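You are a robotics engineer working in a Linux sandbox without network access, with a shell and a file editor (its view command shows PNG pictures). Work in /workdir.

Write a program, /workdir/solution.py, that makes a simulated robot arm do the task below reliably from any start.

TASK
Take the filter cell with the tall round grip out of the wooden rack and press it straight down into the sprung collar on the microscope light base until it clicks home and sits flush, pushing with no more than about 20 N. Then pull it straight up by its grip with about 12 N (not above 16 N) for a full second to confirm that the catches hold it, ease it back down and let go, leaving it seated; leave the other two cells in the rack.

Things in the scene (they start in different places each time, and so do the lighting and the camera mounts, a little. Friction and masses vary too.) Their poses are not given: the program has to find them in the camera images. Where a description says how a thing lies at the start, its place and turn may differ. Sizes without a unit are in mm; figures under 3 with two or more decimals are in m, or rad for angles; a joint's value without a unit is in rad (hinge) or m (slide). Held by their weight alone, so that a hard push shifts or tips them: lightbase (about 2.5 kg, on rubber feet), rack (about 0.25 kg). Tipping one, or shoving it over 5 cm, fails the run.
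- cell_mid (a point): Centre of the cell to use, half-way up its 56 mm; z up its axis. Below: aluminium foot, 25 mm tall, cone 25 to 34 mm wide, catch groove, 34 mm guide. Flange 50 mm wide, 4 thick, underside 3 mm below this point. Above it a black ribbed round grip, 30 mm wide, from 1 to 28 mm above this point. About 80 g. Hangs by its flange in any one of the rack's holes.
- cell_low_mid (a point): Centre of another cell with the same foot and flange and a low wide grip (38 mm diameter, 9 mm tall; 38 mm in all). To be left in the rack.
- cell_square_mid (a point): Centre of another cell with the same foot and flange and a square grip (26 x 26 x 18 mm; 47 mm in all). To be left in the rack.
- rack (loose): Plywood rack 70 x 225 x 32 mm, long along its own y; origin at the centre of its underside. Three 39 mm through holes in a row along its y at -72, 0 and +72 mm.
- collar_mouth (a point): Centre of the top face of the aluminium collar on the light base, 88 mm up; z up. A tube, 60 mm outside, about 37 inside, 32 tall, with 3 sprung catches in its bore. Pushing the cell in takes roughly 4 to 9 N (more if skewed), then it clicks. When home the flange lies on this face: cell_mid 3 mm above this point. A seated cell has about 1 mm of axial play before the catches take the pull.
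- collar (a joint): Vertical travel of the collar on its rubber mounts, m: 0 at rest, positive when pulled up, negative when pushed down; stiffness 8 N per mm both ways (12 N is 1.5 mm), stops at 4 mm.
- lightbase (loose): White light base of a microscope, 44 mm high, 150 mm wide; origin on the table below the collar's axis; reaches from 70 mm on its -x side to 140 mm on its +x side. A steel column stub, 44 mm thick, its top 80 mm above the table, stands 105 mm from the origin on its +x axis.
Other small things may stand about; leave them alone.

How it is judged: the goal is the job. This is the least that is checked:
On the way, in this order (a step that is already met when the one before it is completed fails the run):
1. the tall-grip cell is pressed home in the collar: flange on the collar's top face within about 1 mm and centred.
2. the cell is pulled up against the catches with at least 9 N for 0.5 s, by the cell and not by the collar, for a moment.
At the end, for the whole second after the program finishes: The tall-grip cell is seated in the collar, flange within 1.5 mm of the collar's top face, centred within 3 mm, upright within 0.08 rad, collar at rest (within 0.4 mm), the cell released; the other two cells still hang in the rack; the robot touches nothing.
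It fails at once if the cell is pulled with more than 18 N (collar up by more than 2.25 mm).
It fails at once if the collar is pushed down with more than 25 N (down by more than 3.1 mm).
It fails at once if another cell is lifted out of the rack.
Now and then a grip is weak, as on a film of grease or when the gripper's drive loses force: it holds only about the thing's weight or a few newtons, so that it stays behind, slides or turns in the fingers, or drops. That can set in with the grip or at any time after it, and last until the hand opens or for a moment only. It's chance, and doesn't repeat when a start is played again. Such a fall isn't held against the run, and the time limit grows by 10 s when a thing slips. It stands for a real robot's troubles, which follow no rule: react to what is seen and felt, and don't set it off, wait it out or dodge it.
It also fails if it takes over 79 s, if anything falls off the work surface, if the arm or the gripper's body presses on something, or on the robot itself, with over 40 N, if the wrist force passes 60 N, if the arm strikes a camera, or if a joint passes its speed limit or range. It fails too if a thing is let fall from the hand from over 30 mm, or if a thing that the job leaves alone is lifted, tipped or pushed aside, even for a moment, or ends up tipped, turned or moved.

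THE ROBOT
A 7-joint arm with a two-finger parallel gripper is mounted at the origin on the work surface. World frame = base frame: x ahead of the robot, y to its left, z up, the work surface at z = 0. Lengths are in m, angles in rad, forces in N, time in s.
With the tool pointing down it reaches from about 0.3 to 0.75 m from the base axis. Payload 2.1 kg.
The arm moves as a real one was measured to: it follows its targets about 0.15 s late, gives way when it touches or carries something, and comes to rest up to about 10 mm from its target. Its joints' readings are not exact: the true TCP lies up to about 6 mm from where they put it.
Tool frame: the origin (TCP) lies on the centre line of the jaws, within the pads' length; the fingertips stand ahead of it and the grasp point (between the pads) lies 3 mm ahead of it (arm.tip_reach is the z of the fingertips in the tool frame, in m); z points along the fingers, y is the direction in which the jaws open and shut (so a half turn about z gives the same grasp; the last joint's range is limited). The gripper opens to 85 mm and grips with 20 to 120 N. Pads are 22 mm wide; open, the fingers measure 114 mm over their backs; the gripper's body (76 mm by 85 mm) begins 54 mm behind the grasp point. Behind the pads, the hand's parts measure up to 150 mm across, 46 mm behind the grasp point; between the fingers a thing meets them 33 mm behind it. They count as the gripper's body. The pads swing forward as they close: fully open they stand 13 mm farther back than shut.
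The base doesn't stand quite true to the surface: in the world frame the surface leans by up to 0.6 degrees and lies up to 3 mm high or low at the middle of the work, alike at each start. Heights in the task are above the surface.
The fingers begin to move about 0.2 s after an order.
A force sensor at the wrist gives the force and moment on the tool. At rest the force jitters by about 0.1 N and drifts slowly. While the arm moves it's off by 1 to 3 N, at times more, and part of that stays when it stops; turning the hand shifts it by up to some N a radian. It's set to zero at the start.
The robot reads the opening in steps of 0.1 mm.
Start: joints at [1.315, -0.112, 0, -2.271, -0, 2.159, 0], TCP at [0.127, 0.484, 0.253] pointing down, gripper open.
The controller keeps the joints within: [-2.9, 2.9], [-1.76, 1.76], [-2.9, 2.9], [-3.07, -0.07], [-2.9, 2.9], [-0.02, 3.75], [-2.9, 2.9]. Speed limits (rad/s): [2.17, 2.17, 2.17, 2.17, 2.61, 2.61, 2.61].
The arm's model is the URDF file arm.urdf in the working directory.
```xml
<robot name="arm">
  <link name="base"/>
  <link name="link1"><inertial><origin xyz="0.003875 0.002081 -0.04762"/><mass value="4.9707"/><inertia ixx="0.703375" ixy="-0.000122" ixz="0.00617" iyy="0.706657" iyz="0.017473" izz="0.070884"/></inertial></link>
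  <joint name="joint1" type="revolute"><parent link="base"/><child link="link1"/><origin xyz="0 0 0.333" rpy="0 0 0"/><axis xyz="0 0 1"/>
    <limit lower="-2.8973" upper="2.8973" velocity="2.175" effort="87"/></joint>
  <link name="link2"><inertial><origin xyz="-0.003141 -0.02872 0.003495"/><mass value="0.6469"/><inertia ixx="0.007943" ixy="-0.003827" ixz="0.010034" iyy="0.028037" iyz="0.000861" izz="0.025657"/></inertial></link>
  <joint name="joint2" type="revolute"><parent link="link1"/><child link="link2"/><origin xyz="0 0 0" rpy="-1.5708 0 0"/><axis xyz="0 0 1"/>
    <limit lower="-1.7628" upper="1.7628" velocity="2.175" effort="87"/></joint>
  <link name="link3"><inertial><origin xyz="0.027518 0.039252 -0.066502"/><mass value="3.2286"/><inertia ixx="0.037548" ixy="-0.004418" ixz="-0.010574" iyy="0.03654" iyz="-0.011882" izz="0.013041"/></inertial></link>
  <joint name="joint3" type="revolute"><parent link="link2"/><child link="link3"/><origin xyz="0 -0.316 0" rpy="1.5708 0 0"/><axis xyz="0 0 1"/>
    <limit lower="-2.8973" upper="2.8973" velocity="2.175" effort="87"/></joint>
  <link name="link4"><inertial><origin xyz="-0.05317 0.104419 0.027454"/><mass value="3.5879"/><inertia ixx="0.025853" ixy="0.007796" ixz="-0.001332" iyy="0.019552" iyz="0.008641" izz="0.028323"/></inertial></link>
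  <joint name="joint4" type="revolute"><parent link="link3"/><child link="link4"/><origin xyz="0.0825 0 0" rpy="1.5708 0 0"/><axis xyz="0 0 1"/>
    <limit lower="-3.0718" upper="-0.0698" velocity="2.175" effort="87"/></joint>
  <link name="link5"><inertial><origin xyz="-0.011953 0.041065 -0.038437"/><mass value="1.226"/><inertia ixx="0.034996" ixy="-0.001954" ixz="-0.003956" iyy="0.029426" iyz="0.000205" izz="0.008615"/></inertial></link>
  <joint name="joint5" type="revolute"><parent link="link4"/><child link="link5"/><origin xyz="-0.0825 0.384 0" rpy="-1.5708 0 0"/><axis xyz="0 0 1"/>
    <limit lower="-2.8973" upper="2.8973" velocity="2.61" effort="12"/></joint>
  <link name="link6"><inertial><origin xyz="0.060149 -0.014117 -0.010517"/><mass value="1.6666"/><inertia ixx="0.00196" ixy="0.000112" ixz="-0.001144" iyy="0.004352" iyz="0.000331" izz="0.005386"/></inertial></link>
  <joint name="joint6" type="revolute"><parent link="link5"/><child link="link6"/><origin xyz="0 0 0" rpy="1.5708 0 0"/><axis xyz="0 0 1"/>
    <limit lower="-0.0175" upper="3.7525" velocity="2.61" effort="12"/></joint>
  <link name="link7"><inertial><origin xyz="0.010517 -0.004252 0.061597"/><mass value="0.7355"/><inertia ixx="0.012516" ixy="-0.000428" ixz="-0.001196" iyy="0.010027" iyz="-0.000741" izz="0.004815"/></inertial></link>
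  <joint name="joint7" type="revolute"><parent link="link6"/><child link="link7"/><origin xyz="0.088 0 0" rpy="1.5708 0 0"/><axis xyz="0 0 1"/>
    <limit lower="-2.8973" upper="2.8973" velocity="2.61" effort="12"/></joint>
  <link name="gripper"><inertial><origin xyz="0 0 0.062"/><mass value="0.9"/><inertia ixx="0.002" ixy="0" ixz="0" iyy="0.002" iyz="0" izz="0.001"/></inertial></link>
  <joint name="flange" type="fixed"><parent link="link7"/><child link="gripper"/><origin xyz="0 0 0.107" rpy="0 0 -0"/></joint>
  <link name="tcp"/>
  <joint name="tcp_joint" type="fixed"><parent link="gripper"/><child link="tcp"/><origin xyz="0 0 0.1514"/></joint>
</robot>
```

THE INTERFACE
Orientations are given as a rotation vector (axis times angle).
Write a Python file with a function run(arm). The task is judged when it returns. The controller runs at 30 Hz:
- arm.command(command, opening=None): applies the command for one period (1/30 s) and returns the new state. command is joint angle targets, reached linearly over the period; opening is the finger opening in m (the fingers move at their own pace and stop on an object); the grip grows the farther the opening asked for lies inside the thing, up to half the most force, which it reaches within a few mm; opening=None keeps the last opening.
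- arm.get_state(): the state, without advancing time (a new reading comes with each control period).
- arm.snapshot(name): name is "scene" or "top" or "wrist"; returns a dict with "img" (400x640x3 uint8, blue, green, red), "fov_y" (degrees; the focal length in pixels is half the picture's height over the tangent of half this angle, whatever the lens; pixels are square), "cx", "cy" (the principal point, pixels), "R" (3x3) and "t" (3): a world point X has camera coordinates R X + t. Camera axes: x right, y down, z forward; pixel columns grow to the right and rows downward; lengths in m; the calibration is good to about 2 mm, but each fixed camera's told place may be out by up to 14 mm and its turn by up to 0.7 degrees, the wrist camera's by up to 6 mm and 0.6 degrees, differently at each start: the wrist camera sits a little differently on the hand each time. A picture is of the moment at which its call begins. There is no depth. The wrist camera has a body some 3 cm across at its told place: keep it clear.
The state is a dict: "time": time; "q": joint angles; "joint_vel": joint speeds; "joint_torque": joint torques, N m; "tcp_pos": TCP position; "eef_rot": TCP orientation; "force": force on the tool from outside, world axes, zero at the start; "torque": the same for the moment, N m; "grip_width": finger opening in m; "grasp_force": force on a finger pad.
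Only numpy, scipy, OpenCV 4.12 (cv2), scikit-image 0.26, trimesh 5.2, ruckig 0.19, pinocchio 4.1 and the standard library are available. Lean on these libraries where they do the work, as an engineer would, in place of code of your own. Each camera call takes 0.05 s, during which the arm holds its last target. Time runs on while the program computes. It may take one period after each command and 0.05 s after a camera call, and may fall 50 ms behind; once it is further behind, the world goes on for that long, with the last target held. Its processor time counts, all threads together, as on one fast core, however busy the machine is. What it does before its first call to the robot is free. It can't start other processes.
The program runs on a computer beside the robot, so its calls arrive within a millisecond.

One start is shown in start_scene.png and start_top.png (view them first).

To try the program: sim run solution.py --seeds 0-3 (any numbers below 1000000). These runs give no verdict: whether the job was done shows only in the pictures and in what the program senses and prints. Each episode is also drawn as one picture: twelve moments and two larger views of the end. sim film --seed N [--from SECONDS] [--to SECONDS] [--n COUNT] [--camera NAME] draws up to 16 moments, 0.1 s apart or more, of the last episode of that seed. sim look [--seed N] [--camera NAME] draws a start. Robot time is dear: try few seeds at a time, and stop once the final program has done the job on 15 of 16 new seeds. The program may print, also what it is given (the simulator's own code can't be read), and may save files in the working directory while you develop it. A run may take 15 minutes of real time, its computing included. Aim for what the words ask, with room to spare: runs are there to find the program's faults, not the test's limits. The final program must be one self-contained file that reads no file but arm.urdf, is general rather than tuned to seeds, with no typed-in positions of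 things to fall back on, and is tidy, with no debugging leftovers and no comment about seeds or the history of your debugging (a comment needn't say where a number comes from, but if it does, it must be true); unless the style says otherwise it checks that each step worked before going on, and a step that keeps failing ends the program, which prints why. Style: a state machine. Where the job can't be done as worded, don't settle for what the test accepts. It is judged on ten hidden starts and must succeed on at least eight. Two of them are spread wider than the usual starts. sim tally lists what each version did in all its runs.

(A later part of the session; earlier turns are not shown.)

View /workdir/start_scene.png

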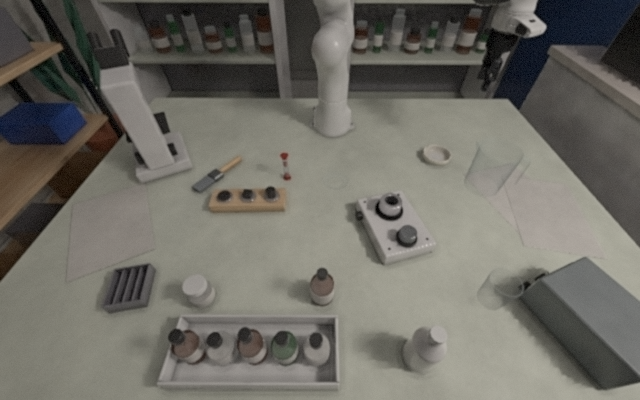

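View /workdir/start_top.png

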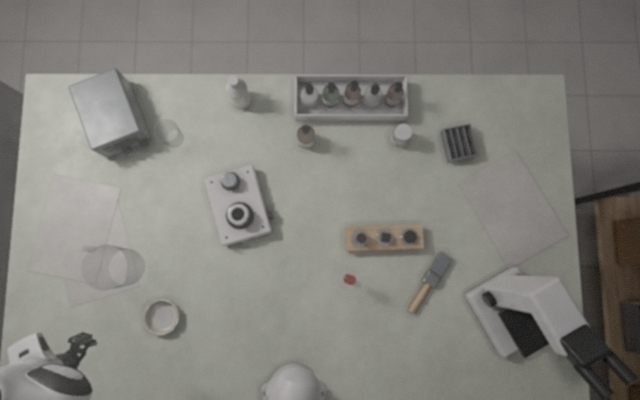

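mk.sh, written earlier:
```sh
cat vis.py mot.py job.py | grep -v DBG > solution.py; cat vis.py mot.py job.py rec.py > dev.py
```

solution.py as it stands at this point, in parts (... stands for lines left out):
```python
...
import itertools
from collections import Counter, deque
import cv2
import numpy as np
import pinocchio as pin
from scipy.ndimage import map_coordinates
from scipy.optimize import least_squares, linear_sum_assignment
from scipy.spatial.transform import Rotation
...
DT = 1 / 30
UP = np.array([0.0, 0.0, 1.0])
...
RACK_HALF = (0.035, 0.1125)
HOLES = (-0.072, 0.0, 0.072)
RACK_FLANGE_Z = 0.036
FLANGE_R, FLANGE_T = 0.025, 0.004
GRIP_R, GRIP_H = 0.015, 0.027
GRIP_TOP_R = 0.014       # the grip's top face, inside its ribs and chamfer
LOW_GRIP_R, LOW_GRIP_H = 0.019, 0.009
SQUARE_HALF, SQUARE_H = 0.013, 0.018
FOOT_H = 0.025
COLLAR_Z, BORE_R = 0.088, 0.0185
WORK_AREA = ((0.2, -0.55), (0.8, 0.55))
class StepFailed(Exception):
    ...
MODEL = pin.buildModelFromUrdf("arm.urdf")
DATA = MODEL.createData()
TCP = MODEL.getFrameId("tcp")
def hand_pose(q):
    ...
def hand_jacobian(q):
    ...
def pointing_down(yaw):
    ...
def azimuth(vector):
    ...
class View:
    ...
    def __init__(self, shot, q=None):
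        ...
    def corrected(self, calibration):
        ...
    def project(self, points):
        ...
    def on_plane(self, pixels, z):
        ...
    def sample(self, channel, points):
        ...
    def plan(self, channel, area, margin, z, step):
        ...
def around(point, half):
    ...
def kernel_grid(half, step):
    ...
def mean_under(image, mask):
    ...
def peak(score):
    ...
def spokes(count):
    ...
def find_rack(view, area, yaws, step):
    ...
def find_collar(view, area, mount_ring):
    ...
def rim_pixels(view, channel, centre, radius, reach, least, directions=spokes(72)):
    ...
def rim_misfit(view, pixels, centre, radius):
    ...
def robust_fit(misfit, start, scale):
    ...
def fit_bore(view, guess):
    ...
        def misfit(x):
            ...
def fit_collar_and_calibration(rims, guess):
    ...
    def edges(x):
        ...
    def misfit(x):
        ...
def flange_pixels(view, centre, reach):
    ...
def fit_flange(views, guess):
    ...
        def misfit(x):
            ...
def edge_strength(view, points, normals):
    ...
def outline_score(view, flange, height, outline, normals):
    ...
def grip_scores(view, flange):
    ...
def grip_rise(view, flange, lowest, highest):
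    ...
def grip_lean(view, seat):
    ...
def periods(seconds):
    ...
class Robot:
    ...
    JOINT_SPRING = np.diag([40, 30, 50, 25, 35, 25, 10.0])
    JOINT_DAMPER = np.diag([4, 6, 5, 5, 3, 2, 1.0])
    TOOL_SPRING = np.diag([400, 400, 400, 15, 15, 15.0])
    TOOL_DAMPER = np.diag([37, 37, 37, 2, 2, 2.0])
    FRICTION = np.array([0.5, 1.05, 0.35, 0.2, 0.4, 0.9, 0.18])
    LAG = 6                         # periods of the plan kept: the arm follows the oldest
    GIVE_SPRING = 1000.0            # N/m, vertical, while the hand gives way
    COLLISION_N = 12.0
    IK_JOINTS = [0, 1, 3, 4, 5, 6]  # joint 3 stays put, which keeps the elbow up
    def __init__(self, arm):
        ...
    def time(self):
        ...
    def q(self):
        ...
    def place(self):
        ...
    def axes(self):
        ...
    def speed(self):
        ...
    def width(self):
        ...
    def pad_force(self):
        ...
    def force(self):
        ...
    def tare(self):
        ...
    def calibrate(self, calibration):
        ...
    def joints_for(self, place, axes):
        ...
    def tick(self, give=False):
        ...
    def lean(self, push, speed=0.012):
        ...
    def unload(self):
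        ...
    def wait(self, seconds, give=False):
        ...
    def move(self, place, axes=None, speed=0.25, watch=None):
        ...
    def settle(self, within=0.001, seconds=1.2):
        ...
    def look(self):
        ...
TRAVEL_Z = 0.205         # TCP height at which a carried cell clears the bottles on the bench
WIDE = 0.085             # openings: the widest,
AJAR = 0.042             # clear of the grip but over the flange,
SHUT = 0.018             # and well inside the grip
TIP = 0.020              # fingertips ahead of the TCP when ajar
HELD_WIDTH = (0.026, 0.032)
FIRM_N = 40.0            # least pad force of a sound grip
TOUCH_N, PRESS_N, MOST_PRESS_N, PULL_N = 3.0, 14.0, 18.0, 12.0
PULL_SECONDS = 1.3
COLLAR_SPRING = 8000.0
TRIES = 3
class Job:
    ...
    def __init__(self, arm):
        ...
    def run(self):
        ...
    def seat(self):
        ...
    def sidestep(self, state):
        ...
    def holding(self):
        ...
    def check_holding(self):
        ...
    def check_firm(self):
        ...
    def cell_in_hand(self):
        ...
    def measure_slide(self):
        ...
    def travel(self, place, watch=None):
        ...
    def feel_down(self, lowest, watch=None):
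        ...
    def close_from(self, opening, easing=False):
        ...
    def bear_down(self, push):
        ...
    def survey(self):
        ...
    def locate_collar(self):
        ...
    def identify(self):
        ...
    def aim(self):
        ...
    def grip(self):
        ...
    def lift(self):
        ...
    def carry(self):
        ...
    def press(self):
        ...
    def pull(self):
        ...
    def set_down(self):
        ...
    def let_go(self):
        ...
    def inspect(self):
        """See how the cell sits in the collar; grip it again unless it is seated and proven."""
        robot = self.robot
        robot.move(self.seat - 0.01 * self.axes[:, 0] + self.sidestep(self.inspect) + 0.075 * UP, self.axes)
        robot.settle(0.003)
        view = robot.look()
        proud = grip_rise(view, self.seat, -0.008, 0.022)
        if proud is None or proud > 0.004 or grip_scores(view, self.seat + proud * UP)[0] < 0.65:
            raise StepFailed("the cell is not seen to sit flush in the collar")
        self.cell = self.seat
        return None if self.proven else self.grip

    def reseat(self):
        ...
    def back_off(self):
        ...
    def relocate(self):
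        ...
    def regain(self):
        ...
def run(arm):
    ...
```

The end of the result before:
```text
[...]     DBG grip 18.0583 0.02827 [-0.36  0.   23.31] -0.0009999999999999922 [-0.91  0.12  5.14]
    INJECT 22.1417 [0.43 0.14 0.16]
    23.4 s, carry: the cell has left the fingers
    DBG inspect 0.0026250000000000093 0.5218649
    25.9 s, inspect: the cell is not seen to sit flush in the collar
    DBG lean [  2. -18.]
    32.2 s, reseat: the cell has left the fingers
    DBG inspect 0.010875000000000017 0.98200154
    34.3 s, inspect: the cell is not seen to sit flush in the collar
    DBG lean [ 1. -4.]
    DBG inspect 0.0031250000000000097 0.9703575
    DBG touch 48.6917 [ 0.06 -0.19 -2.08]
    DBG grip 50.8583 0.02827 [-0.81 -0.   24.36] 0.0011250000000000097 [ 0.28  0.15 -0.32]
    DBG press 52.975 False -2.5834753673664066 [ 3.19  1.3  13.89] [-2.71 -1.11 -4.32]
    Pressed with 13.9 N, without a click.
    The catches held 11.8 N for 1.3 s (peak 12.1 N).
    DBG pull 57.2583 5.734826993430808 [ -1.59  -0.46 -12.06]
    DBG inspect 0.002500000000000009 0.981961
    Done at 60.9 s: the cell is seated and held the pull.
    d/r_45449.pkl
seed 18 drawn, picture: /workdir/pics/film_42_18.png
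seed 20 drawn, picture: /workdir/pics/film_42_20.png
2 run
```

```bash
cd /workdir; sed -i 's/proud > 0.004 or grip/proud > 0.0055 or grip/' job.py; sh mk.sh; grep -c DBG solution.py; awk 'length>110' solution.py; sed -n 1,420p solution.py
```

```bash
cd /workdir; sim run solution.py --seeds 200-207
```

```text
0
                print(f"The catches held {np.mean(pulls):.1f} N for {PULL_SECONDS} s (peak {strongest:.1f} N).")
        to_rack, to_collar = (np.linalg.norm((self.robot.place - hole)[:2]) for hole in (self.cell, self.collar))
"""Seat the tall-grip filter cell in the sprung collar and prove that the catches hold it.

The top camera finds the collar and the rack roughly. Four wrist pictures of the collar's bore
then fix its place together with the errors of the camera's mount and the joints' readings.
Heights are found by touch; pressing and pulling are done under force control. See Job.
"""
import itertools
from collections import Counter, deque

import cv2
import numpy as np
import pinocchio as pin
from scipy.ndimage import map_coordinates
from scipy.optimize import least_squares, linear_sum_assignment
from scipy.spatial.transform import Rotation

cv2.setNumThreads(1)

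DT = 1 / 30
UP = np.array([0.0, 0.0, 1.0])

# Things (m). A cell is placed by the centre of its flange's top face.
RACK_HALF = (0.035, 0.1125)
HOLES = (-0.072, 0.0, 0.072)
RACK_FLANGE_Z = 0.036
FLANGE_R, FLANGE_T = 0.025, 0.004
GRIP_R, GRIP_H = 0.015, 0.027
GRIP_TOP_R = 0.014       # the grip's top face, inside its ribs and chamfer
LOW_GRIP_R, LOW_GRIP_H = 0.019, 0.009
SQUARE_HALF, SQUARE_H = 0.013, 0.018
FOOT_H = 0.025
COLLAR_Z, BORE_R = 0.088, 0.0185
WORK_AREA = ((0.2, -0.55), (0.8, 0.55))


class StepFailed(Exception):
    """A step's check did not pass."""


# ---------------------------------------------------------------- kinematics

MODEL = pin.buildModelFromUrdf("arm.urdf")
DATA = MODEL.createData()
TCP = MODEL.getFrameId("tcp")


def hand_pose(q):
    pin.framesForwardKinematics(MODEL, DATA, q)
    return DATA.oMf[TCP].translation.copy(), DATA.oMf[TCP].rotation.copy()


def hand_jacobian(q):
    return pin.computeFrameJacobian(MODEL, DATA, q, TCP, pin.LOCAL_WORLD_ALIGNED)


def pointing_down(yaw):
    c, s = np.cos(yaw), np.sin(yaw)
    return np.array([[c, s, 0], [s, -c, 0], [0, 0, -1.0]])


def azimuth(vector):
    return np.arctan2(vector[1], vector[0])


# ---------------------------------------------------------------- vision

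class View:
    """One picture and the pose of the camera that took it; q is given for the wrist camera."""

    def __init__(self, shot, q=None):
        self.img = np.asarray(shot["img"])
        self.focal = self.img.shape[0] / 2 / np.tan(np.radians(shot["fov_y"]) / 2)
        self.principal = np.array([shot["cx"], shot["cy"]])
        self.axes = np.asarray(shot["R"], float).T
        self.place = -self.axes @ np.asarray(shot["t"], float)
        self.q = q
        if q is not None:
            hand, hand_axes = hand_pose(q)
            self.mount = hand_axes.T @ (self.place - hand), hand_axes.T @ self.axes
        blue, green, red = cv2.split(cv2.GaussianBlur(self.img.astype(np.float32), (0, 0), 0.7))
        self.light = np.log((blue + green + red) / 3 + 20)
        self.warmth = (red - blue) / (red + blue + 20)

    def corrected(self, calibration):
        """Apply a calibration: seven joint offsets, then the camera mount's shift and turn."""
        hand, hand_axes = hand_pose(self.q + calibration[:7])
        self.place = hand + hand_axes @ (self.mount[0] + calibration[7:10])
        self.axes = hand_axes @ self.mount[1] @ pin.exp3(calibration[10:13])
        return self

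    def project(self, points):
        local = (points - self.place) @ self.axes
        return self.focal * local[..., :2] / local[..., 2:] + self.principal

    def on_plane(self, pixels, z):
        """Where the rays through these pixels meet the level plane at height z."""
        rays = np.c_[(pixels - self.principal) / self.focal, np.ones(len(pixels))] @ self.axes.T
        return self.place + rays * (z - self.place[2]) / rays[:, 2:]

    def sample(self, channel, points):
        pixels = self.project(points)
        return map_coordinates(channel, [pixels[..., 1], pixels[..., 0]], order=1, mode="nearest")

    def plan(self, channel, area, margin, z, step):
        """The channel redrawn as a map of the level plane at height z, reaching a margin
        beyond the area, and the points of the area itself."""
        pad = round(margin / step)
        xs, ys = (lo + step * np.arange(-pad, round((hi - lo) / step) + pad + 1) for lo, hi in zip(*area))
        points = np.stack(np.meshgrid(xs, ys, [z], indexing="ij"), -1)[:, :, 0]
        return self.sample(channel, points), points[pad:-pad, pad:-pad]


def around(point, half):
    return point[:2] - half, point[:2] + half


def kernel_grid(half, step):
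    ticks = np.arange(-round(half / step), round(half / step) + 1) * step
    return np.meshgrid(ticks, ticks, indexing="ij")


def mean_under(image, mask):
    """Mean of the image under the mask, at every place where the mask fits in."""
    return cv2.matchTemplate(image, (mask / mask.sum()).astype(np.float32), cv2.TM_CCORR)


def peak(score):
    return np.unravel_index(score.argmax(), score.shape)


def spokes(count):
    angles = np.arange(count) * 2 * np.pi / count
    return np.c_[np.cos(angles), np.sin(angles), np.zeros(count)]


def find_rack(view, area, yaws, step):
    """Centre and yaw of the wood-coloured bar with three colourless spots."""
    warmth, points = view.plan(view.warmth, area, 0.14, RACK_FLANGE_Z, step)
    wood = np.clip((warmth - np.percentile(warmth, 40)) / 0.12, 0, 1).astype(np.float32)
    x, y = kernel_grid(0.14, step)
    found = []
    for yaw in yaws:
        u, v = x * np.cos(yaw) + y * np.sin(yaw), y * np.cos(yaw) - x * np.sin(yaw)
        to_hole = np.min([np.hypot(u, v - hole) for hole in HOLES], axis=0)
        outside = np.maximum(abs(u) - RACK_HALF[0], abs(v) - RACK_HALF[1])
        bare = (outside < 0) & (to_hole > FLANGE_R)
        rest = (outside < 0.015) & ~bare
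        score = mean_under(wood, bare) - mean_under(wood, rest)
        found.append((score.max(), points[peak(score)], yaw))
    score, centre, yaw = max(found, key=lambda f: f[0])
    if score < 0.25:
        raise StepFailed("the rack is not in the picture")
    return centre, yaw


def find_collar(view, area, mount_ring):
    """Centre of the dark bore in its bright face, which from afar has a dark ring round it."""
    step = 0.002
    light, points = view.plan(view.light, area, 0.06, COLLAR_Z, step)
    x, y = kernel_grid(0.06, step)
    r, sector = np.hypot(x, y), np.floor(np.arctan2(y, x) / np.pi * 3) % 6
    face = np.min([mean_under(light, (r > 0.021) & (r < 0.028) & (sector == k))
                   for k in range(6)], axis=0)
    score = face - mean_under(light, r < 0.014)
    if mount_ring:
        ring = mean_under(light, (r > 0.032) & (r < 0.038))
        deck = mean_under(light, (r > 0.048) & (r < 0.058))
        score = np.minimum(score, 2 * (np.minimum(face, deck) - ring) + 0.2)
    if score.max() < 0.3:
        raise StepFailed("the collar is not in the picture")
    return points[peak(score)]


def rim_pixels(view, channel, centre, radius, reach, least, directions=spokes(72)):
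    """Pixels near a circle at which the channel rises most steeply outward."""
    step, span = 0.00025, 6
    radii = radius + np.arange(-reach - span * step / 2, reach + span * step / 2, step)
    profiles = view.sample(channel, centre + directions[:, None] * radii[:, None])
    rise = profiles[:, span:] - profiles[:, :-span]
    at = rise.argmax(axis=1)
    good = (rise.max(axis=1) > least) & (at > 0) & (at < rise.shape[1] - 1)
    return view.project(centre + directions * (radii[at] + span * step / 2)[:, None])[good]


def rim_misfit(view, pixels, centre, radius):
    """How far, in mm, the pixels lie outside a circle."""
    return 1e3 * (np.linalg.norm(view.on_plane(pixels, centre[2]) - centre, axis=1) - radius)


def robust_fit(misfit, start, scale):
    return least_squares(misfit, start, x_scale=scale, loss="soft_l1", f_scale=0.4,
                         ftol=1e-4, max_nfev=25).x


def fit_bore(view, guess):
    """Centre of the bore, taken to be at the guess's height, and the pixels of its edge."""
    centre = np.r_[find_collar(view, around(guess, 0.04), mount_ring=False)[:2], guess[2]]
    for reach in (0.005, 0.003):
        pixels = rim_pixels(view, view.light, centre, BORE_R, reach, 0.1)
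        if len(pixels) < 36:
            raise StepFailed("the collar's bore has no clear edge")

        def misfit(x):
            return rim_misfit(view, pixels, np.r_[x[:2], guess[2]], x[2])

        circle = robust_fit(misfit, np.r_[centre[:2], BORE_R], 1e-3)
        centre[:2] = circle[:2]
    if np.median(abs(misfit(circle))) > 0.6 or abs(circle[2] - BORE_R) > 0.002:
        raise StepFailed("what was taken for the bore is not a circle of its size")
    return centre, pixels


def fit_collar_and_calibration(rims, guess):
    """Collar mouth and calibration from the bore's edge, seen from two heights and two turns."""
    prior = np.r_[np.zeros(13), guess, BORE_R]
    spread = np.r_[[0.01] * 7, [0.003] * 3, [0.004] * 3, 0.1, 0.1, 0.003, 0.0003]
    q = rims[0][0].q

    def edges(x):
        return np.concatenate([rim_misfit(v.corrected(x), p, x[13:16], x[16]) for v, p in rims])

    def misfit(x):
        tcp_shift = hand_pose(q + x[:7])[0] - hand_pose(q)[0]
        return np.r_[edges(x), 0.5 * (x - prior) / spread, 0.5 * tcp_shift / 0.003]

    x = robust_fit(misfit, prior, 1e-3)
    if np.median(abs(edges(x))) > 0.6 or np.any(abs(x - prior) > 6 * spread):
        raise StepFailed("the views of the collar disagree")
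    return x[13:16], x[:13]


def flange_pixels(view, centre, reach):
    """Edge of a flange against the wood, but for the side that a tall grip would hide."""
    directions = spokes(72)
    hidden = view.on_plane(view.project(centre + GRIP_H * UP)[None], centre[2])[0]
    clear = np.linalg.norm(centre + FLANGE_R * directions - hidden, axis=1) > GRIP_R + 0.006
    return rim_pixels(view, view.warmth, centre, FLANGE_R, reach, 0.02, directions[clear])


def fit_flange(views, guess):
    """Centre of a flange in the rack; the guess's height counts as a prior."""
    centre = guess
    for reach in (0.007, 0.003):
        rims = [(v, flange_pixels(v, centre, reach)) for v in views]
        if min(len(pixels) for _, pixels in rims) < 20:
            raise StepFailed("a flange in the rack has no clear edge")

        def misfit(x):
            edges = [np.minimum(rim_misfit(v, pixels, x[:3], x[3]),
                                rim_misfit(v, pixels, x[:3] - FLANGE_T * UP, x[3]))
                     for v, pixels in rims]
            return np.concatenate(edges + [[(x[2] - guess[2]) / 0.003, (x[3] - FLANGE_R) / 0.001]])

        centre = robust_fit(misfit, np.r_[centre, FLANGE_R], 1e-3)[:3]
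    return centre


def edge_strength(view, points, normals):
    """1 where the picture gets clearly lighter along the normal, 0 where it is flat."""
    rise = (view.sample(view.light, points + 0.0009 * normals)
            - view.sample(view.light, points - 0.0009 * normals))
    return np.clip(rise / 0.2, -0.3, 1)


def outline_score(view, flange, height, outline, normals):
    """Share of a grip's outline that is darker inside than outside, at its best small shift.
    On the side that faces the camera the edge may show at the grip's top or at its base."""
    shifts = 0.001 * np.array(list(itertools.product(range(-2, 3), range(-2, 3), [0])))
    base = flange + shifts[:, None] + outline
    at_top = edge_strength(view, base + height * UP, normals)
    facing = normals @ (view.place - flange) > 0
    either = np.maximum(at_top, edge_strength(view, base, normals))
    return np.where(facing, (at_top + either) / 2, at_top).mean(axis=1).max()


def grip_scores(view, flange):
    """How well the tall, the low and the square grip each match this cell."""
    circle = spokes(48)
    side = np.c_[np.full(12, SQUARE_HALF), np.linspace(-0.9, 0.9, 12) * SQUARE_HALF, np.zeros(12)]
    square = []
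    for yaw in np.radians(np.arange(0, 90, 7.5)):
        turns = [pin.exp3((yaw + k * np.pi / 2) * UP) for k in range(4)]
        square.append(outline_score(view, flange, SQUARE_H, np.vstack([side @ turn.T for turn in turns]),
                                    np.repeat([turn[:, 0] for turn in turns], 12, axis=0)))
    return [outline_score(view, flange, GRIP_H, GRIP_TOP_R * circle, circle),
            outline_score(view, flange, LOW_GRIP_H, LOW_GRIP_R * circle, circle),
            max(square)]


def grip_rise(view, flange, lowest, highest):
    """How far above its expected place the tall grip shows, or None if it doesn't. The view
    must be oblique: the measure is the edge of the grip's top on the side away from the camera."""
    away = (flange - view.place) * [1, 1, 0]
    circle = spokes(72)
    arc = circle[circle @ away > 0.75 * np.linalg.norm(away)]
    rises = np.arange(lowest, highest, 0.00025)
    points = flange + (GRIP_H + rises)[:, None, None] * UP + GRIP_TOP_R * arc
    score = edge_strength(view, points, arc).mean(axis=1)
    if score.max() < 0.65:
        return None
    return np.median(rises[score > 0.9 * score.max()])


def grip_lean(view, seat):
    """Level offset from the collar's axis of the dark grip of a loose cell, seen from above."""
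    step = 0.001
    light, points = view.plan(view.light, around(seat, 0.022), 0.012, seat[2] + 1.3 * GRIP_H, step)
    darkness = -mean_under(light, np.hypot(*kernel_grid(0.012, step)) < 0.012)
    return (points[peak(darkness)] - seat)[:2]


# ---------------------------------------------------------------- motion

def periods(seconds):
    return range(round(seconds / DT))


class Robot:
    """A pose servo round the arm's soft joint controller, whose friction leaves it short."""

    # Approximate model of the arm's own controller, used for feed-forward.
    JOINT_SPRING = np.diag([40, 30, 50, 25, 35, 25, 10.0])
    JOINT_DAMPER = np.diag([4, 6, 5, 5, 3, 2, 1.0])
    TOOL_SPRING = np.diag([400, 400, 400, 15, 15, 15.0])
    TOOL_DAMPER = np.diag([37, 37, 37, 2, 2, 2.0])
    FRICTION = np.array([0.5, 1.05, 0.35, 0.2, 0.4, 0.9, 0.18])
    LAG = 6                         # periods of the plan kept: the arm follows the oldest
    GIVE_SPRING = 1000.0            # N/m, vertical, while the hand gives way
    COLLISION_N = 12.0
    IK_JOINTS = [0, 1, 3, 4, 5, 6]  # joint 3 stays put, which keeps the elbow up

    def __init__(self, arm):
        self.arm = arm
        self.state = arm.get_state()
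        self.plan = deque([np.array(self.state["q"])] * self.LAG, maxlen=self.LAG)
        self.goal, self.goal_axes = hand_pose(self.plan[-1])
        self.trim = np.zeros(7)     # integrated joint error
        self.rub = np.zeros(7)      # share of each joint's friction being made up for, -1 to 1
        self.calibration = np.zeros(13)
        self.opening = None
        self.forces = deque([np.zeros(3)], maxlen=10)
        self.zero = np.zeros(3)

    @property
    def time(self):
        return self.state["time"]

    @property
    def q(self):
        return self.state["q"] + self.calibration[:7]

    @property
    def place(self):
        return hand_pose(self.q)[0]

    @property
    def axes(self):
        return hand_pose(self.q)[1]

    @property
    def speed(self):
        return np.linalg.norm(hand_jacobian(self.q)[:3] @ self.state["joint_vel"])

    @property
    def width(self):
        return self.state["grip_width"]

    @property
    def pad_force(self):
        return self.state["grasp_force"]

    @property
    def force(self):
        return np.mean(list(self.forces)[-3:], axis=0) - self.zero

    def tare(self):
        self.zero = np.mean(self.forces, axis=0)

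    def calibrate(self, calibration):
        shift = calibration[:7] - self.calibration[:7]
        self.plan.extend([q + shift for q in self.plan])
        self.goal, self.goal_axes = hand_pose(self.plan[-1])
        self.calibration = calibration

    def joints_for(self, place, axes):
        """Joint angles for a pose next to the last one; if there are none, the goal stays put."""
        q = self.plan[-1].copy()
        for _ in range(10):
            now, now_axes = hand_pose(q)
            error = np.r_[place - now, pin.log3(axes @ now_axes.T)]
            if abs(error).max() < 1e-6:
                break
            q[self.IK_JOINTS] += np.linalg.solve(hand_jacobian(q)[:, self.IK_JOINTS], error)
        room = np.minimum(q - MODEL.lowerPositionLimit, MODEL.upperPositionLimit - q).min()
        if abs(error).max() > 1e-4 or room < 0.05 or abs(q - self.plan[-1]).max() > 0.07:
            self.goal, self.goal_axes = hand_pose(self.plan[-1])
            raise StepFailed("a pose is out of the arm's reach")
        return q

    def tick(self, give=False):
        """One period of servoing to the goal. With give, the hand hangs from the goal's height
        on a vertical spring, and stops correcting its pose while it touches something."""
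        q = self.q
        jac = hand_jacobian(q)
        place = np.r_[self.goal[:2], self.place[2]] if give else self.goal
        self.plan.append(self.joints_for(place, self.goal_axes))
        if give:
            stride, error = np.zeros(7), self.plan[-1] - q
        else:
            stride, error = self.plan[-1] - self.plan[-2], self.plan[0] - q
        if not (give and np.linalg.norm(self.force) > 2.5):
            self.trim = np.clip(self.trim + 0.8 * DT * np.clip(error, -0.004, 0.004), -0.04, 0.04)
            self.rub = np.clip(self.rub + stride / 0.0007 + 5 * DT * np.clip(error / 0.003, -1, 1), -1, 1)
        spring = self.JOINT_SPRING + jac.T @ self.TOOL_SPRING @ jac
        damper = self.JOINT_DAMPER + jac.T @ self.TOOL_DAMPER @ jac
        torque = (self.FRICTION * self.rub + 0.48 * damper @ stride / DT
                  + jac[2] * self.GIVE_SPRING * (self.goal[2] - place[2]))
        target = self.plan[-1] + self.trim + 0.75 * error + np.linalg.solve(spring, torque)
        self.state = self.arm.command(target - self.calibration[:7], self.opening)
        self.forces.append(np.array(self.state["force"]))
```

```text
seed 200: ran (37.31 s, 0.07 s of it while the program computed)
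  peaks (forces smoothed over 0.04 s; joint_speed as a share of its limit): {'wrist_N': 13.26, 'joint_speed': 0.55}
  printed:
    Pressed with 13.8 N, with a click.
    The catches held 11.8 N for 1.3 s (peak 12.1 N).
    Done at 36.0 s: the cell is seated and held the pull.
seed 201: ran (35.44 s, 0.07 s of it while the program computed)
  peaks (forces smoothed over 0.04 s; joint_speed as a share of its limit): {'wrist_N': 13.16, 'joint_speed': 0.55}
  printed:
    Pressed with 13.7 N, with a click.
    The catches held 11.8 N for 1.3 s (peak 12.1 N).
    Done at 34.1 s: the cell is seated and held the pull.
seed 202: ran (36.85 s, 0.08 s of it while the program computed)
  peaks (forces smoothed over 0.04 s; joint_speed as a share of its limit): {'wrist_N': 13.08, 'joint_speed': 0.56}
  printed:
    Pressed with 13.7 N, with a click.
    The catches held 11.8 N for 1.3 s (peak 12.1 N).
    Done at 35.5 s: the cell is seated and held the pull.
seed 203: ran (35.61 s, 0.07 s of it while the program computed)
  peaks (forces smoothed over 0.04 s; joint_speed as a share of its limit): {'wrist_N': 13.02, 'joint_speed': 0.56}
  printed:
    Pressed with 13.8 N, with a click.
    The catches held 11.7 N for 1.3 s (peak 12.1 N).
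    Done at 34.3 s: the cell is seated and held the pull.
seed 204: ran (37.22 s, 0.05 s of it while the program computed)
  peaks (forces smoothed over 0.04 s; joint_speed as a share of its limit): {'wrist_N': 12.99, 'joint_speed': 0.55}
  printed:
    Pressed with 13.8 N, with a click.
    The catches held 11.8 N for 1.3 s (peak 12.1 N).
    Done at 35.9 s: the cell is seated and held the pull.
seed 205: ran (37.54 s, 0.07 s of it while the program computed)
  peaks (forces smoothed over 0.04 s; joint_speed as a share of its limit): {'wrist_N': 13.11, 'joint_speed': 0.55}
  printed:
    Pressed with 13.8 N, with a click.
    The catches held 11.8 N for 1.3 s (peak 12.1 N).
    Done at 36.2 s: the cell is seated and held the pull.
seed 206: ran (37.09 s, 0.06 s of it while the program computed)
  peaks (forces smoothed over 0.04 s; joint_speed as a share of its limit): {'wrist_N': 12.99, 'joint_speed': 0.56}
  printed:
    Pressed with 13.9 N, with a click.
    The catches held 11.8 N for 1.3 s (peak 12.1 N).
    Done at 35.7 s: the cell is seated and held the pull.
seed 207: ran (36.43 s, 0.06 s of it while the program computed)
  peaks (forces smoothed over 0.04 s; joint_speed as a share of its limit): {'wrist_N': 13.4, 'joint_speed': 0.55}
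  printed:
    Pressed with 13.8 N, with a click.
    The catches held 11.8 N for 1.3 s (peak 12.0 N).
    Done at 35.1 s: the cell is seated and held the pull.
seed 200 drawn, picture: /workdir/pics/film_50_200.png
seed 201 drawn, picture: /workdir/pics/film_50_201.png
seed 202 drawn, picture: /workdir/pics/film_50_202.png
seed 203 drawn, picture: /workdir/pics/film_50_203.png
seed 204 drawn, picture: /workdir/pics/film_50_204.png
seed 205 drawn, picture: /workdir/pics/film_50_205.png
seed 206 drawn, picture: /workdir/pics/film_50_206.png
seed 207 drawn, picture: /workdir/pics/film_50_207.png
8 run
```

```bash
cd /workdir; python3 - <<'E'
exec(open('ed.py').read())
v=rep(v,'from scipy.spatial.transform import Rotation\n','')
j=rep(j,'''N for {PULL_SECONDS} s (peak {strongest:.1f} N).")''','''N for {PULL_SECONDS} s "
                      f"(peak {strongest:.1f} N).")''')
j=rep(j,'''[:2]) for hole in (self.cell''','''[:2])
                              for hole in (self.cell''')
save()
E
sh mk.sh; sim run solution.py --seeds 208-215 | grep -v drawn; python3 - <<'E'
import cv2,glob,numpy as np
I=[]
for s in range(200,216):
    im=cv2.imread(sorted(glob.glob(f'/workdir/pics/film_*_{s}.png'))[-1])[675:,:600]
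    im=cv2.resize((255*(im/255.)**.7).astype(np.uint8),(480,360)); cv2.putText(im,str(s),(400,25),0,.8,(0,0,255),2); I.append(im)
cv2.imwrite('/workdir/m.png',np.vstack([np.hstack(I[i:i+4]) for i in range(0,16,4)]))
E
```

View /workdir/m.png

View /workdir/pics/film_50_205.png

```text
seed 208: ran (36.86 s, 0.09 s of it while the program computed)
  peaks (forces smoothed over 0.04 s; joint_speed as a share of its limit): {'wrist_N': 13.1, 'joint_speed': 0.56}
  printed:
    Pressed with 13.9 N, with a click.
    The catches held 11.8 N for 1.3 s (peak 12.0 N).
    Done at 35.5 s: the cell is seated and held the pull.
seed 209: ran (36.98 s, 0.08 s of it while the program computed)
  peaks (forces smoothed over 0.04 s; joint_speed as a share of its limit): {'wrist_N': 12.97, 'joint_speed': 0.59}
  printed:
    Pressed with 13.8 N, with a click.
    The catches held 11.8 N for 1.3 s (peak 12.0 N).
    Done at 35.6 s: the cell is seated and held the pull.
seed 210: ran (37.48 s, 0.07 s of it while the program computed)
  peaks (forces smoothed over 0.04 s; joint_speed as a share of its limit): {'wrist_N': 13.2, 'joint_speed': 0.55}
  printed:
    Pressed with 13.7 N, with a click.
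    The catches held 11.8 N for 1.3 s (peak 12.1 N).
    Done at 36.1 s: the cell is seated and held the pull.
seed 211: ran (36.25 s, 0.08 s of it while the program computed)
  peaks (forces smoothed over 0.04 s; joint_speed as a share of its limit): {'wrist_N': 13.0, 'joint_speed': 0.6}
  printed:
    Pressed with 13.7 N, with a click.
    The catches held 11.8 N for 1.3 s (peak 12.1 N).
    Done at 34.9 s: the cell is seated and held the pull.
seed 212: ran (35.68 s, 0.07 s of it while the program computed)
  peaks (forces smoothed over 0.04 s; joint_speed as a share of its limit): {'wrist_N': 13.06, 'joint_speed': 0.55}
  printed:
    Pressed with 13.8 N, with a click.
    The catches held 11.8 N for 1.3 s (peak 12.1 N).
    Done at 34.3 s: the cell is seated and held the pull.
seed 213: ran (47.66 s, 0.07 s of it while the program computed)
  peaks (forces smoothed over 0.04 s; joint_speed as a share of its limit): {'wrist_N': 13.34, 'joint_speed': 0.55}
  printed:
    19.3 s, grip: the grip is weak (3 N on the pads)
    Pressed with 13.7 N, with a click.
    The catches held 11.8 N for 1.3 s (peak 12.1 N).
    Done at 46.3 s: the cell is seated and held the pull.
seed 214: ran (37.53 s, 0.07 s of it while the program computed)
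  peaks (forces smoothed over 0.04 s; joint_speed as a share of its limit): {'wrist_N': 13.26, 'joint_speed': 0.55}
  printed:
    Pressed with 13.8 N, with a click.
    The catches held 11.7 N for 1.3 s (peak 12.0 N).
    Done at 36.2 s: the cell is seated and held the pull.
seed 215: ran (35.93 s, 0.06 s of it while the program computed)
  peaks (forces smoothed over 0.04 s; joint_speed as a share of its limit): {'wrist_N': 13.12, 'joint_speed': 0.55}
  printed:
    Pressed with 13.8 N, with a click.
    The catches held 11.8 N for 1.3 s (peak 12.1 N).
    Done at 34.6 s: the cell is seated and held the pull.
8 run
```

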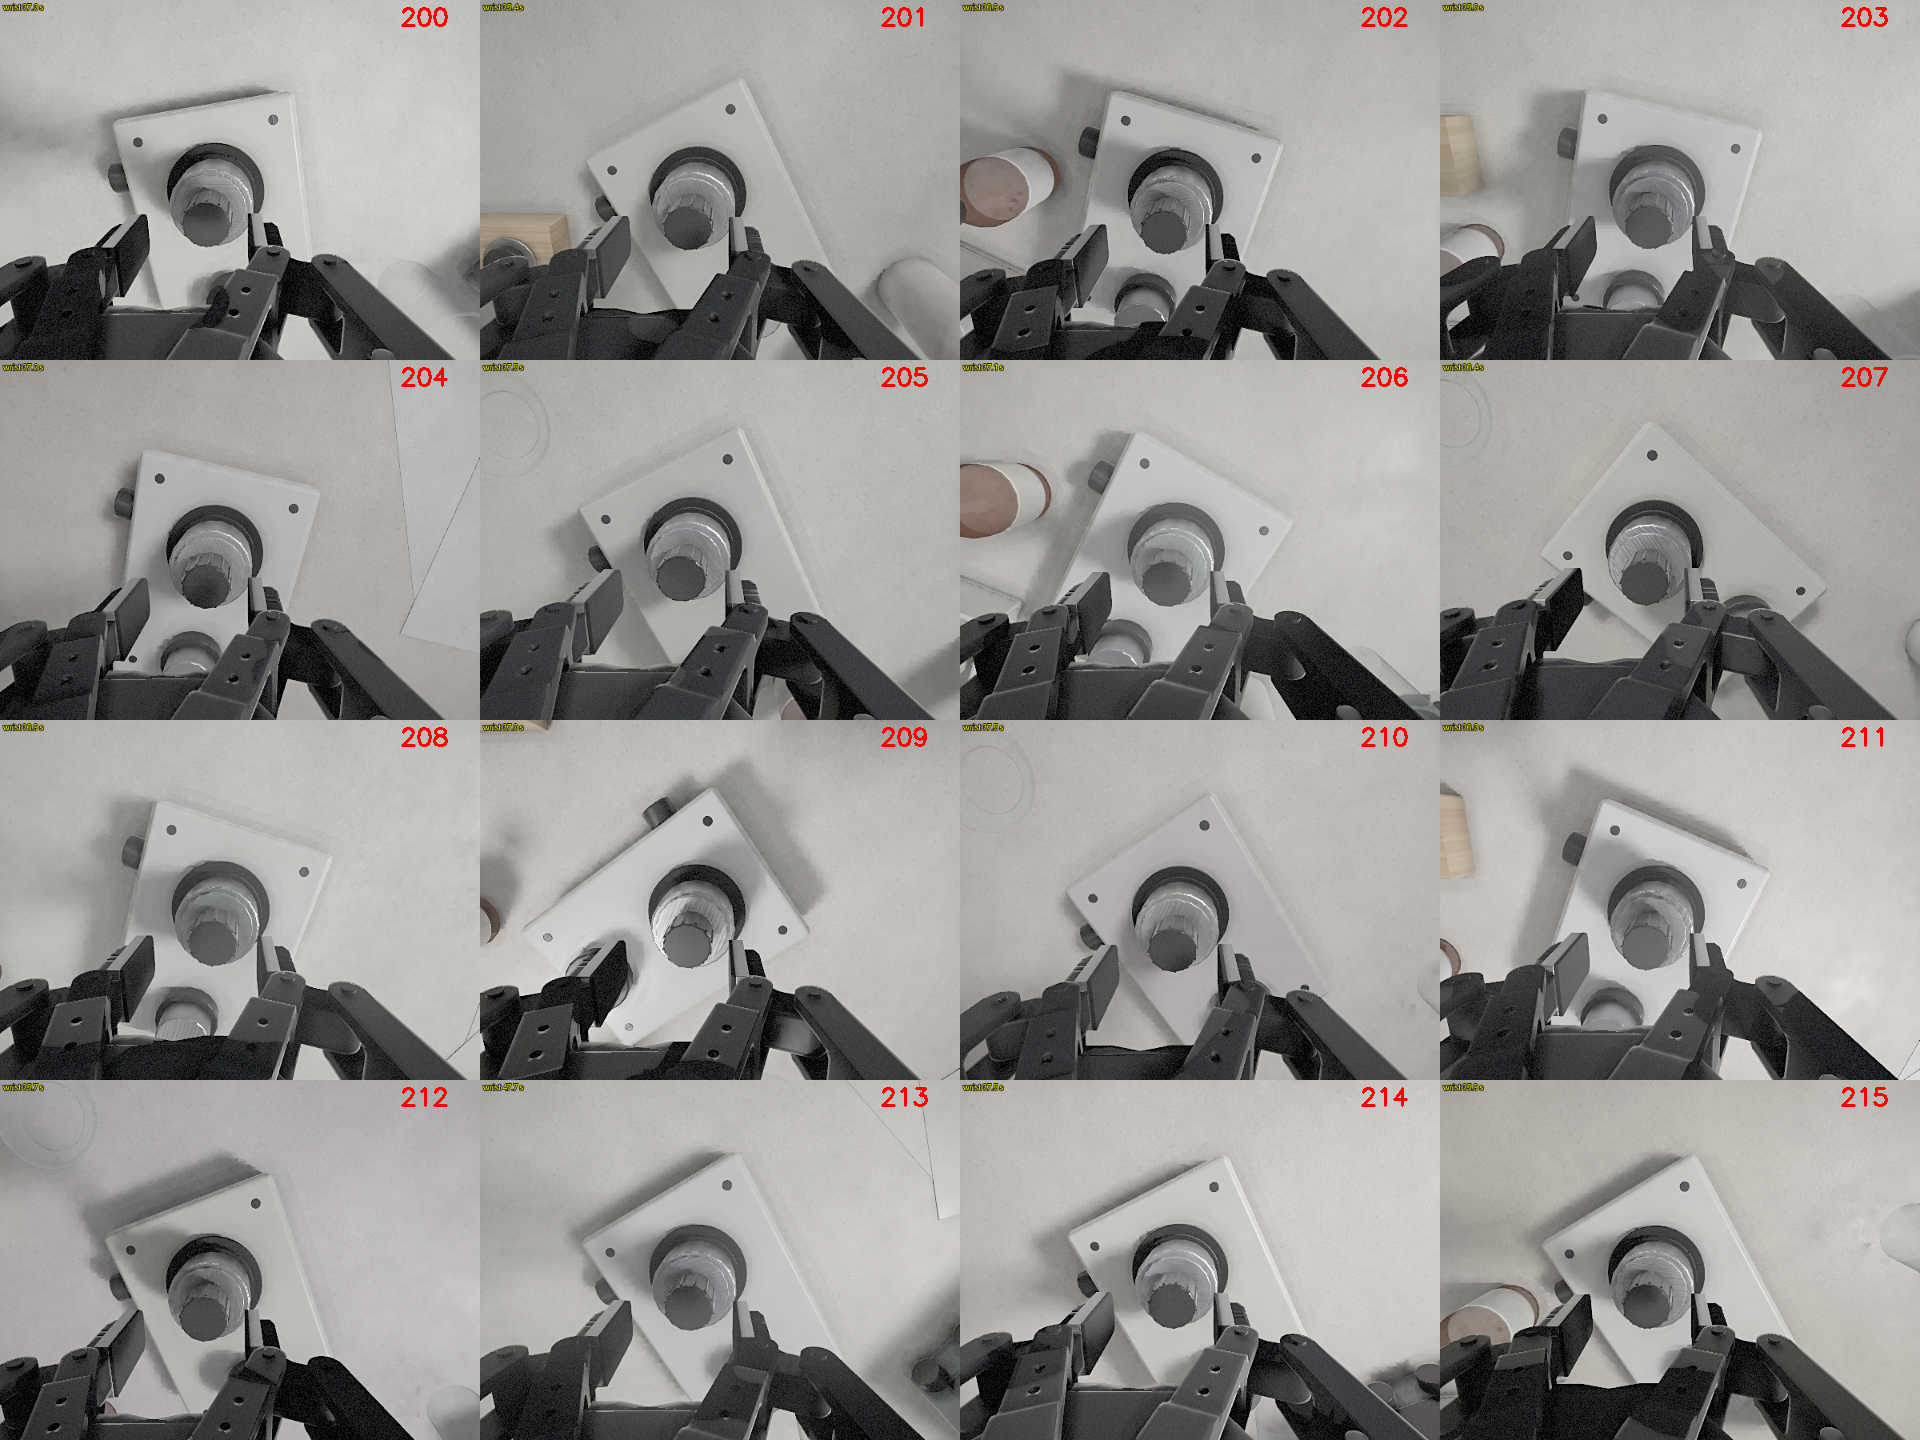

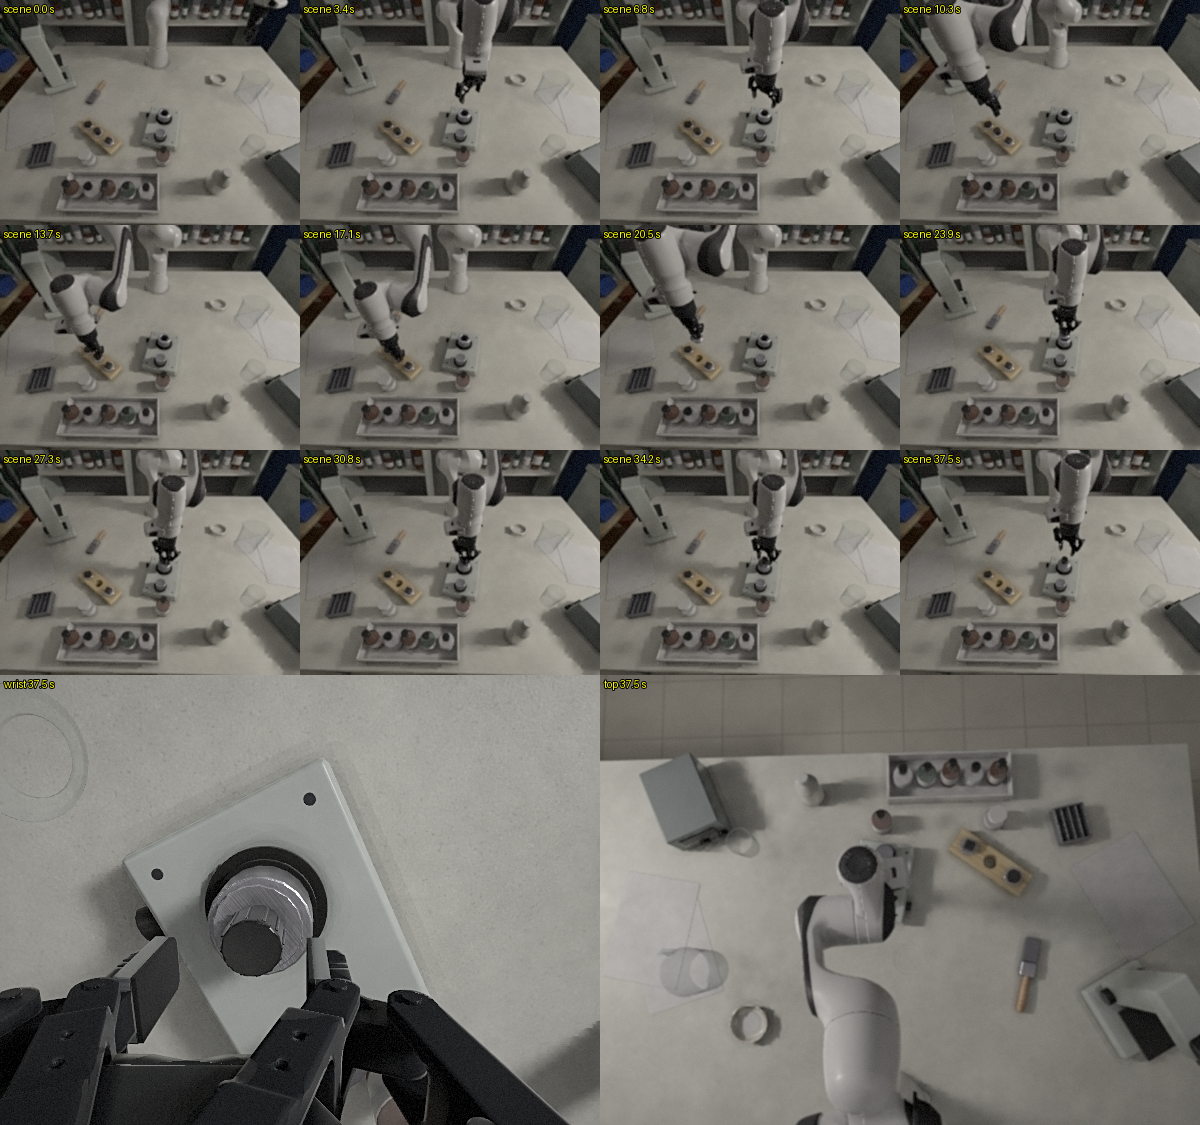

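```bash
cd /workdir; python3 - <<'E'
import cv2,glob,numpy as np
I=[]
for s in range(200,216):
    im=cv2.imread(sorted(glob.glob(f'pics/film_*_{s}.png'))[-1]); a=im[:225,:300]; b=im[450:675,900:]
    a,b=[cv2.cvtColor(x,cv2.COLOR_BGR2GRAY).astype(float) for x in (a,b)]; b*=np.median(a)/np.median(b)
    I.append(cv2.resize(np.clip(np.dstack([b,b,a])*1.4,0,255).astype(np.uint8),(480,360),interpolation=cv2.INTER_CUBIC))
cv2.imwrite('m.png',np.vstack([np.hstack(I[i:i+4]) for i in range(0,16,4)]))
E
sim tally | tail -30; grep -n -i 'seed\|DBG' solution.py
```

View /workdir/m.png

```text
versions 1-6: 18 runs
version 7, i1.py: 4 runs, on seeds 14-17; peak wrist force 5 N, highest fall 114 mm, largest shift of a thing to be left alone 3 mm
version 8, i2.py: 1 runs, on seeds 16; peak wrist force 14 N, highest fall 3 mm, largest shift of a thing to be left alone 0 mm
version 9, i3.py: 1 runs, on seeds 17; peak wrist force 14 N, highest fall 1 mm, largest shift of a thing to be left alone 0 mm
version 10, i4.py: 1 runs, on seeds 18; peak wrist force 14 N, highest fall 1 mm, largest shift of a thing to be left alone 0 mm
version 11, dev.py: 8 runs, on seeds 100-107; peak wrist force 14 N, highest fall 0 mm, largest shift of a thing to be left alone 0 mm
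version 12, i4.py: 1 runs, on seeds 18; peak wrist force 19 N, highest fall 11 mm, largest shift of a thing to be left alone 0 mm
version 13, i5.py: 1 runs, on seeds 19; peak wrist force 17 N, highest fall 0 mm, largest shift of a thing to be left alone 0 mm
version 14, i4.py: 3 runs, on seeds 18,20-21; peak wrist force 25 N, highest fall 7 mm, largest shift of a thing to be left alone 0 mm
version 15, i4.py: 2 runs, on seeds 18,20; peak wrist force 14 N, highest fall 10 mm, largest shift of a thing to be left alone 0 mm
version 16, i4.py: 2 runs, on seeds 18,20; peak wrist force 14 N, highest fall 10 mm, largest shift of a thing to be left alone 0 mm
version 17, solution.py: 8 runs, on seeds 200-207; peak wrist force 13 N, highest fall 0 mm, largest shift of a thing to be left alone 0 mm
version 18, solution.py as it stands: 8 runs, on seeds 208-215; peak wrist force 13 N, highest fall 0 mm, largest shift of a thing to be left alone 0 mm
```

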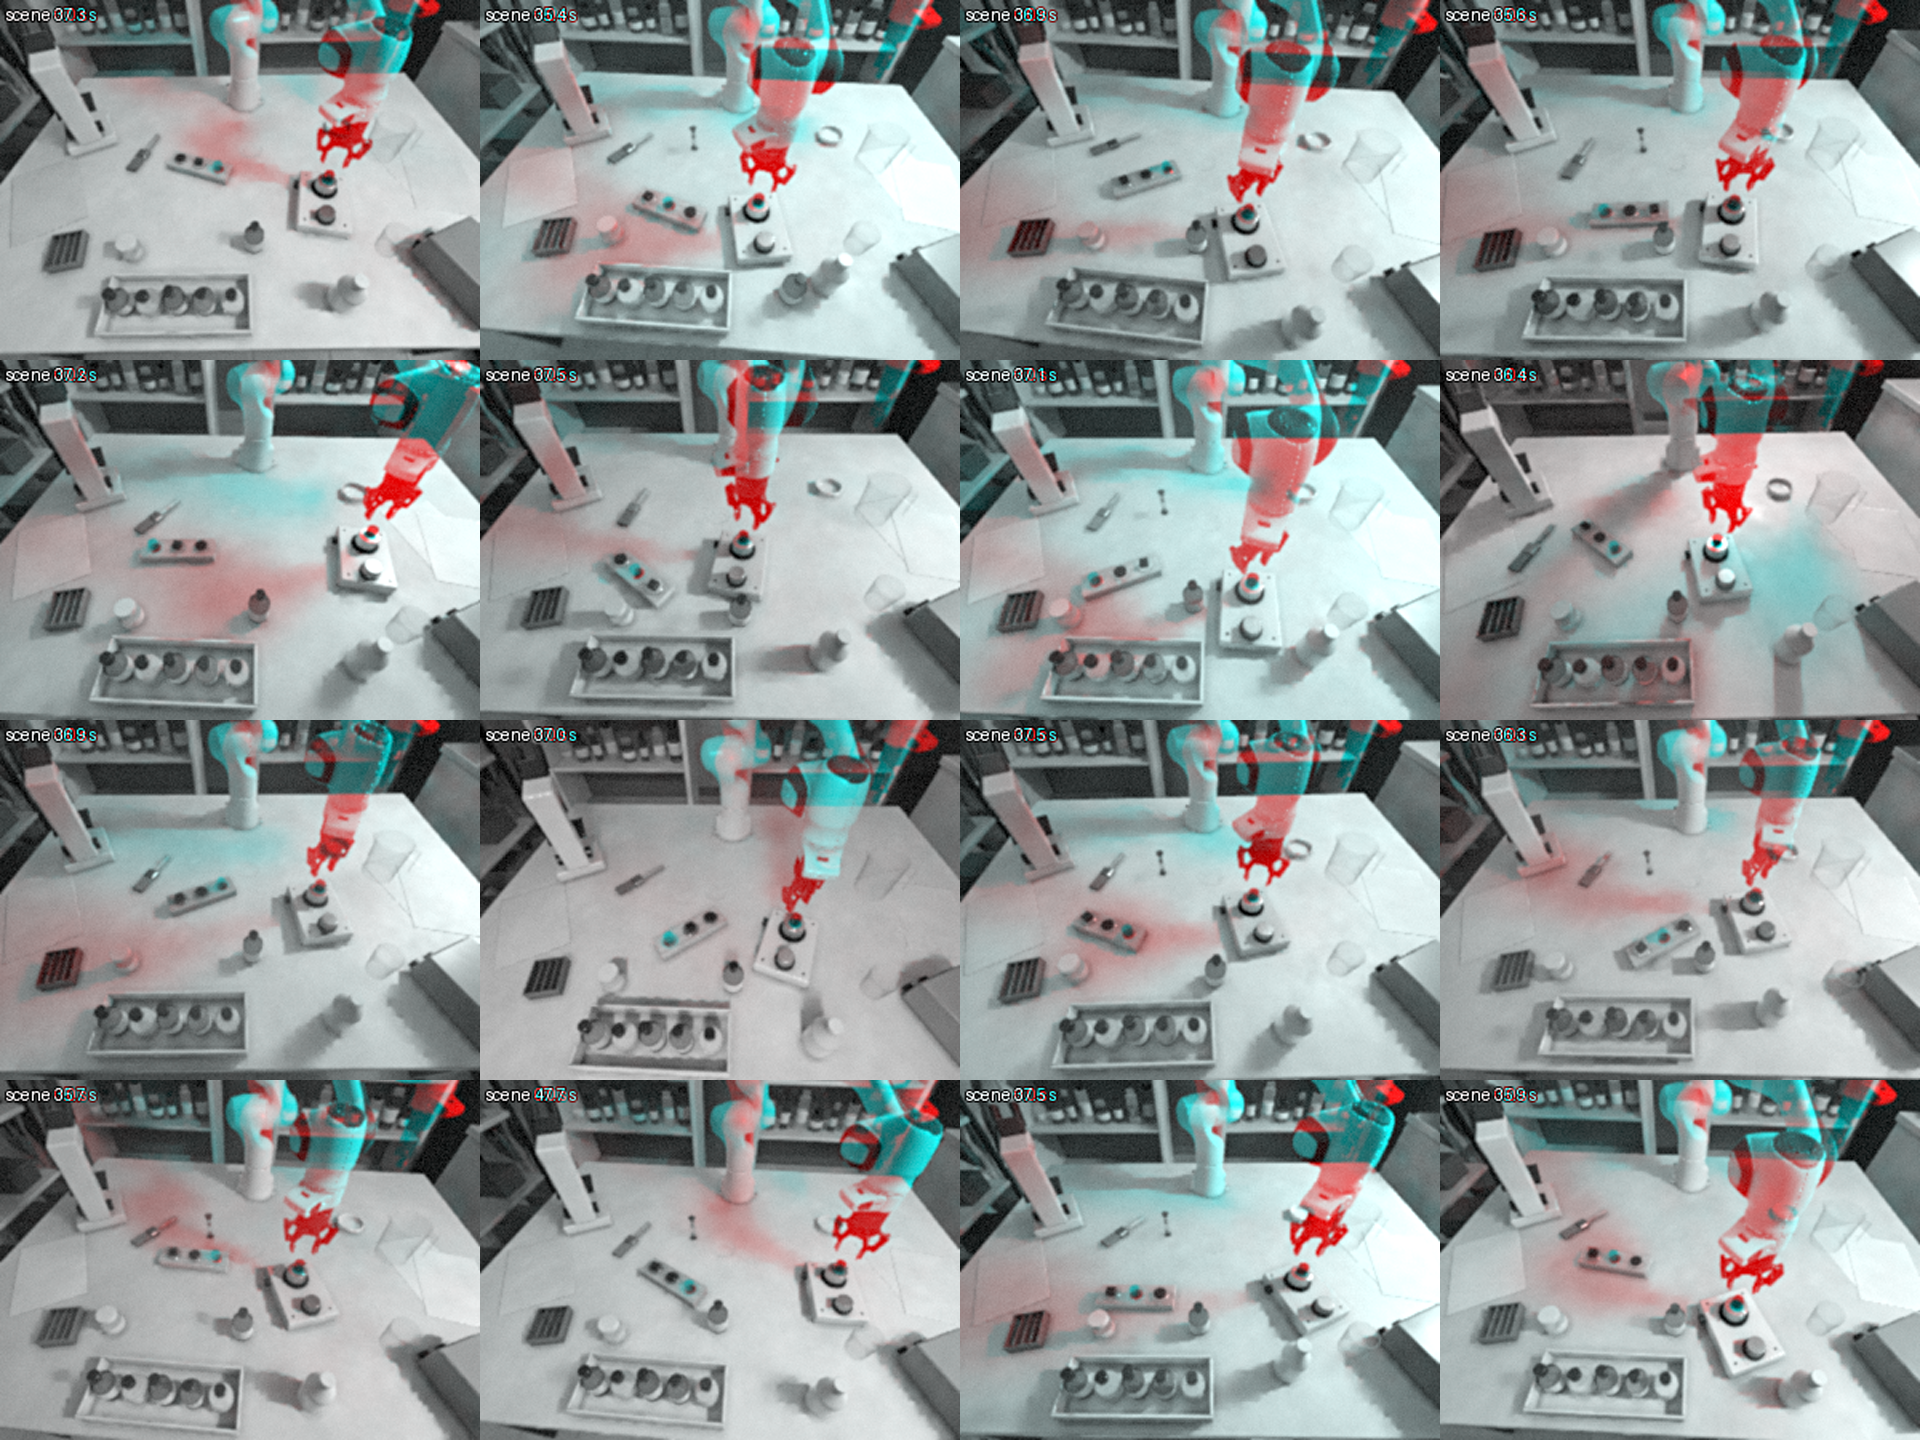

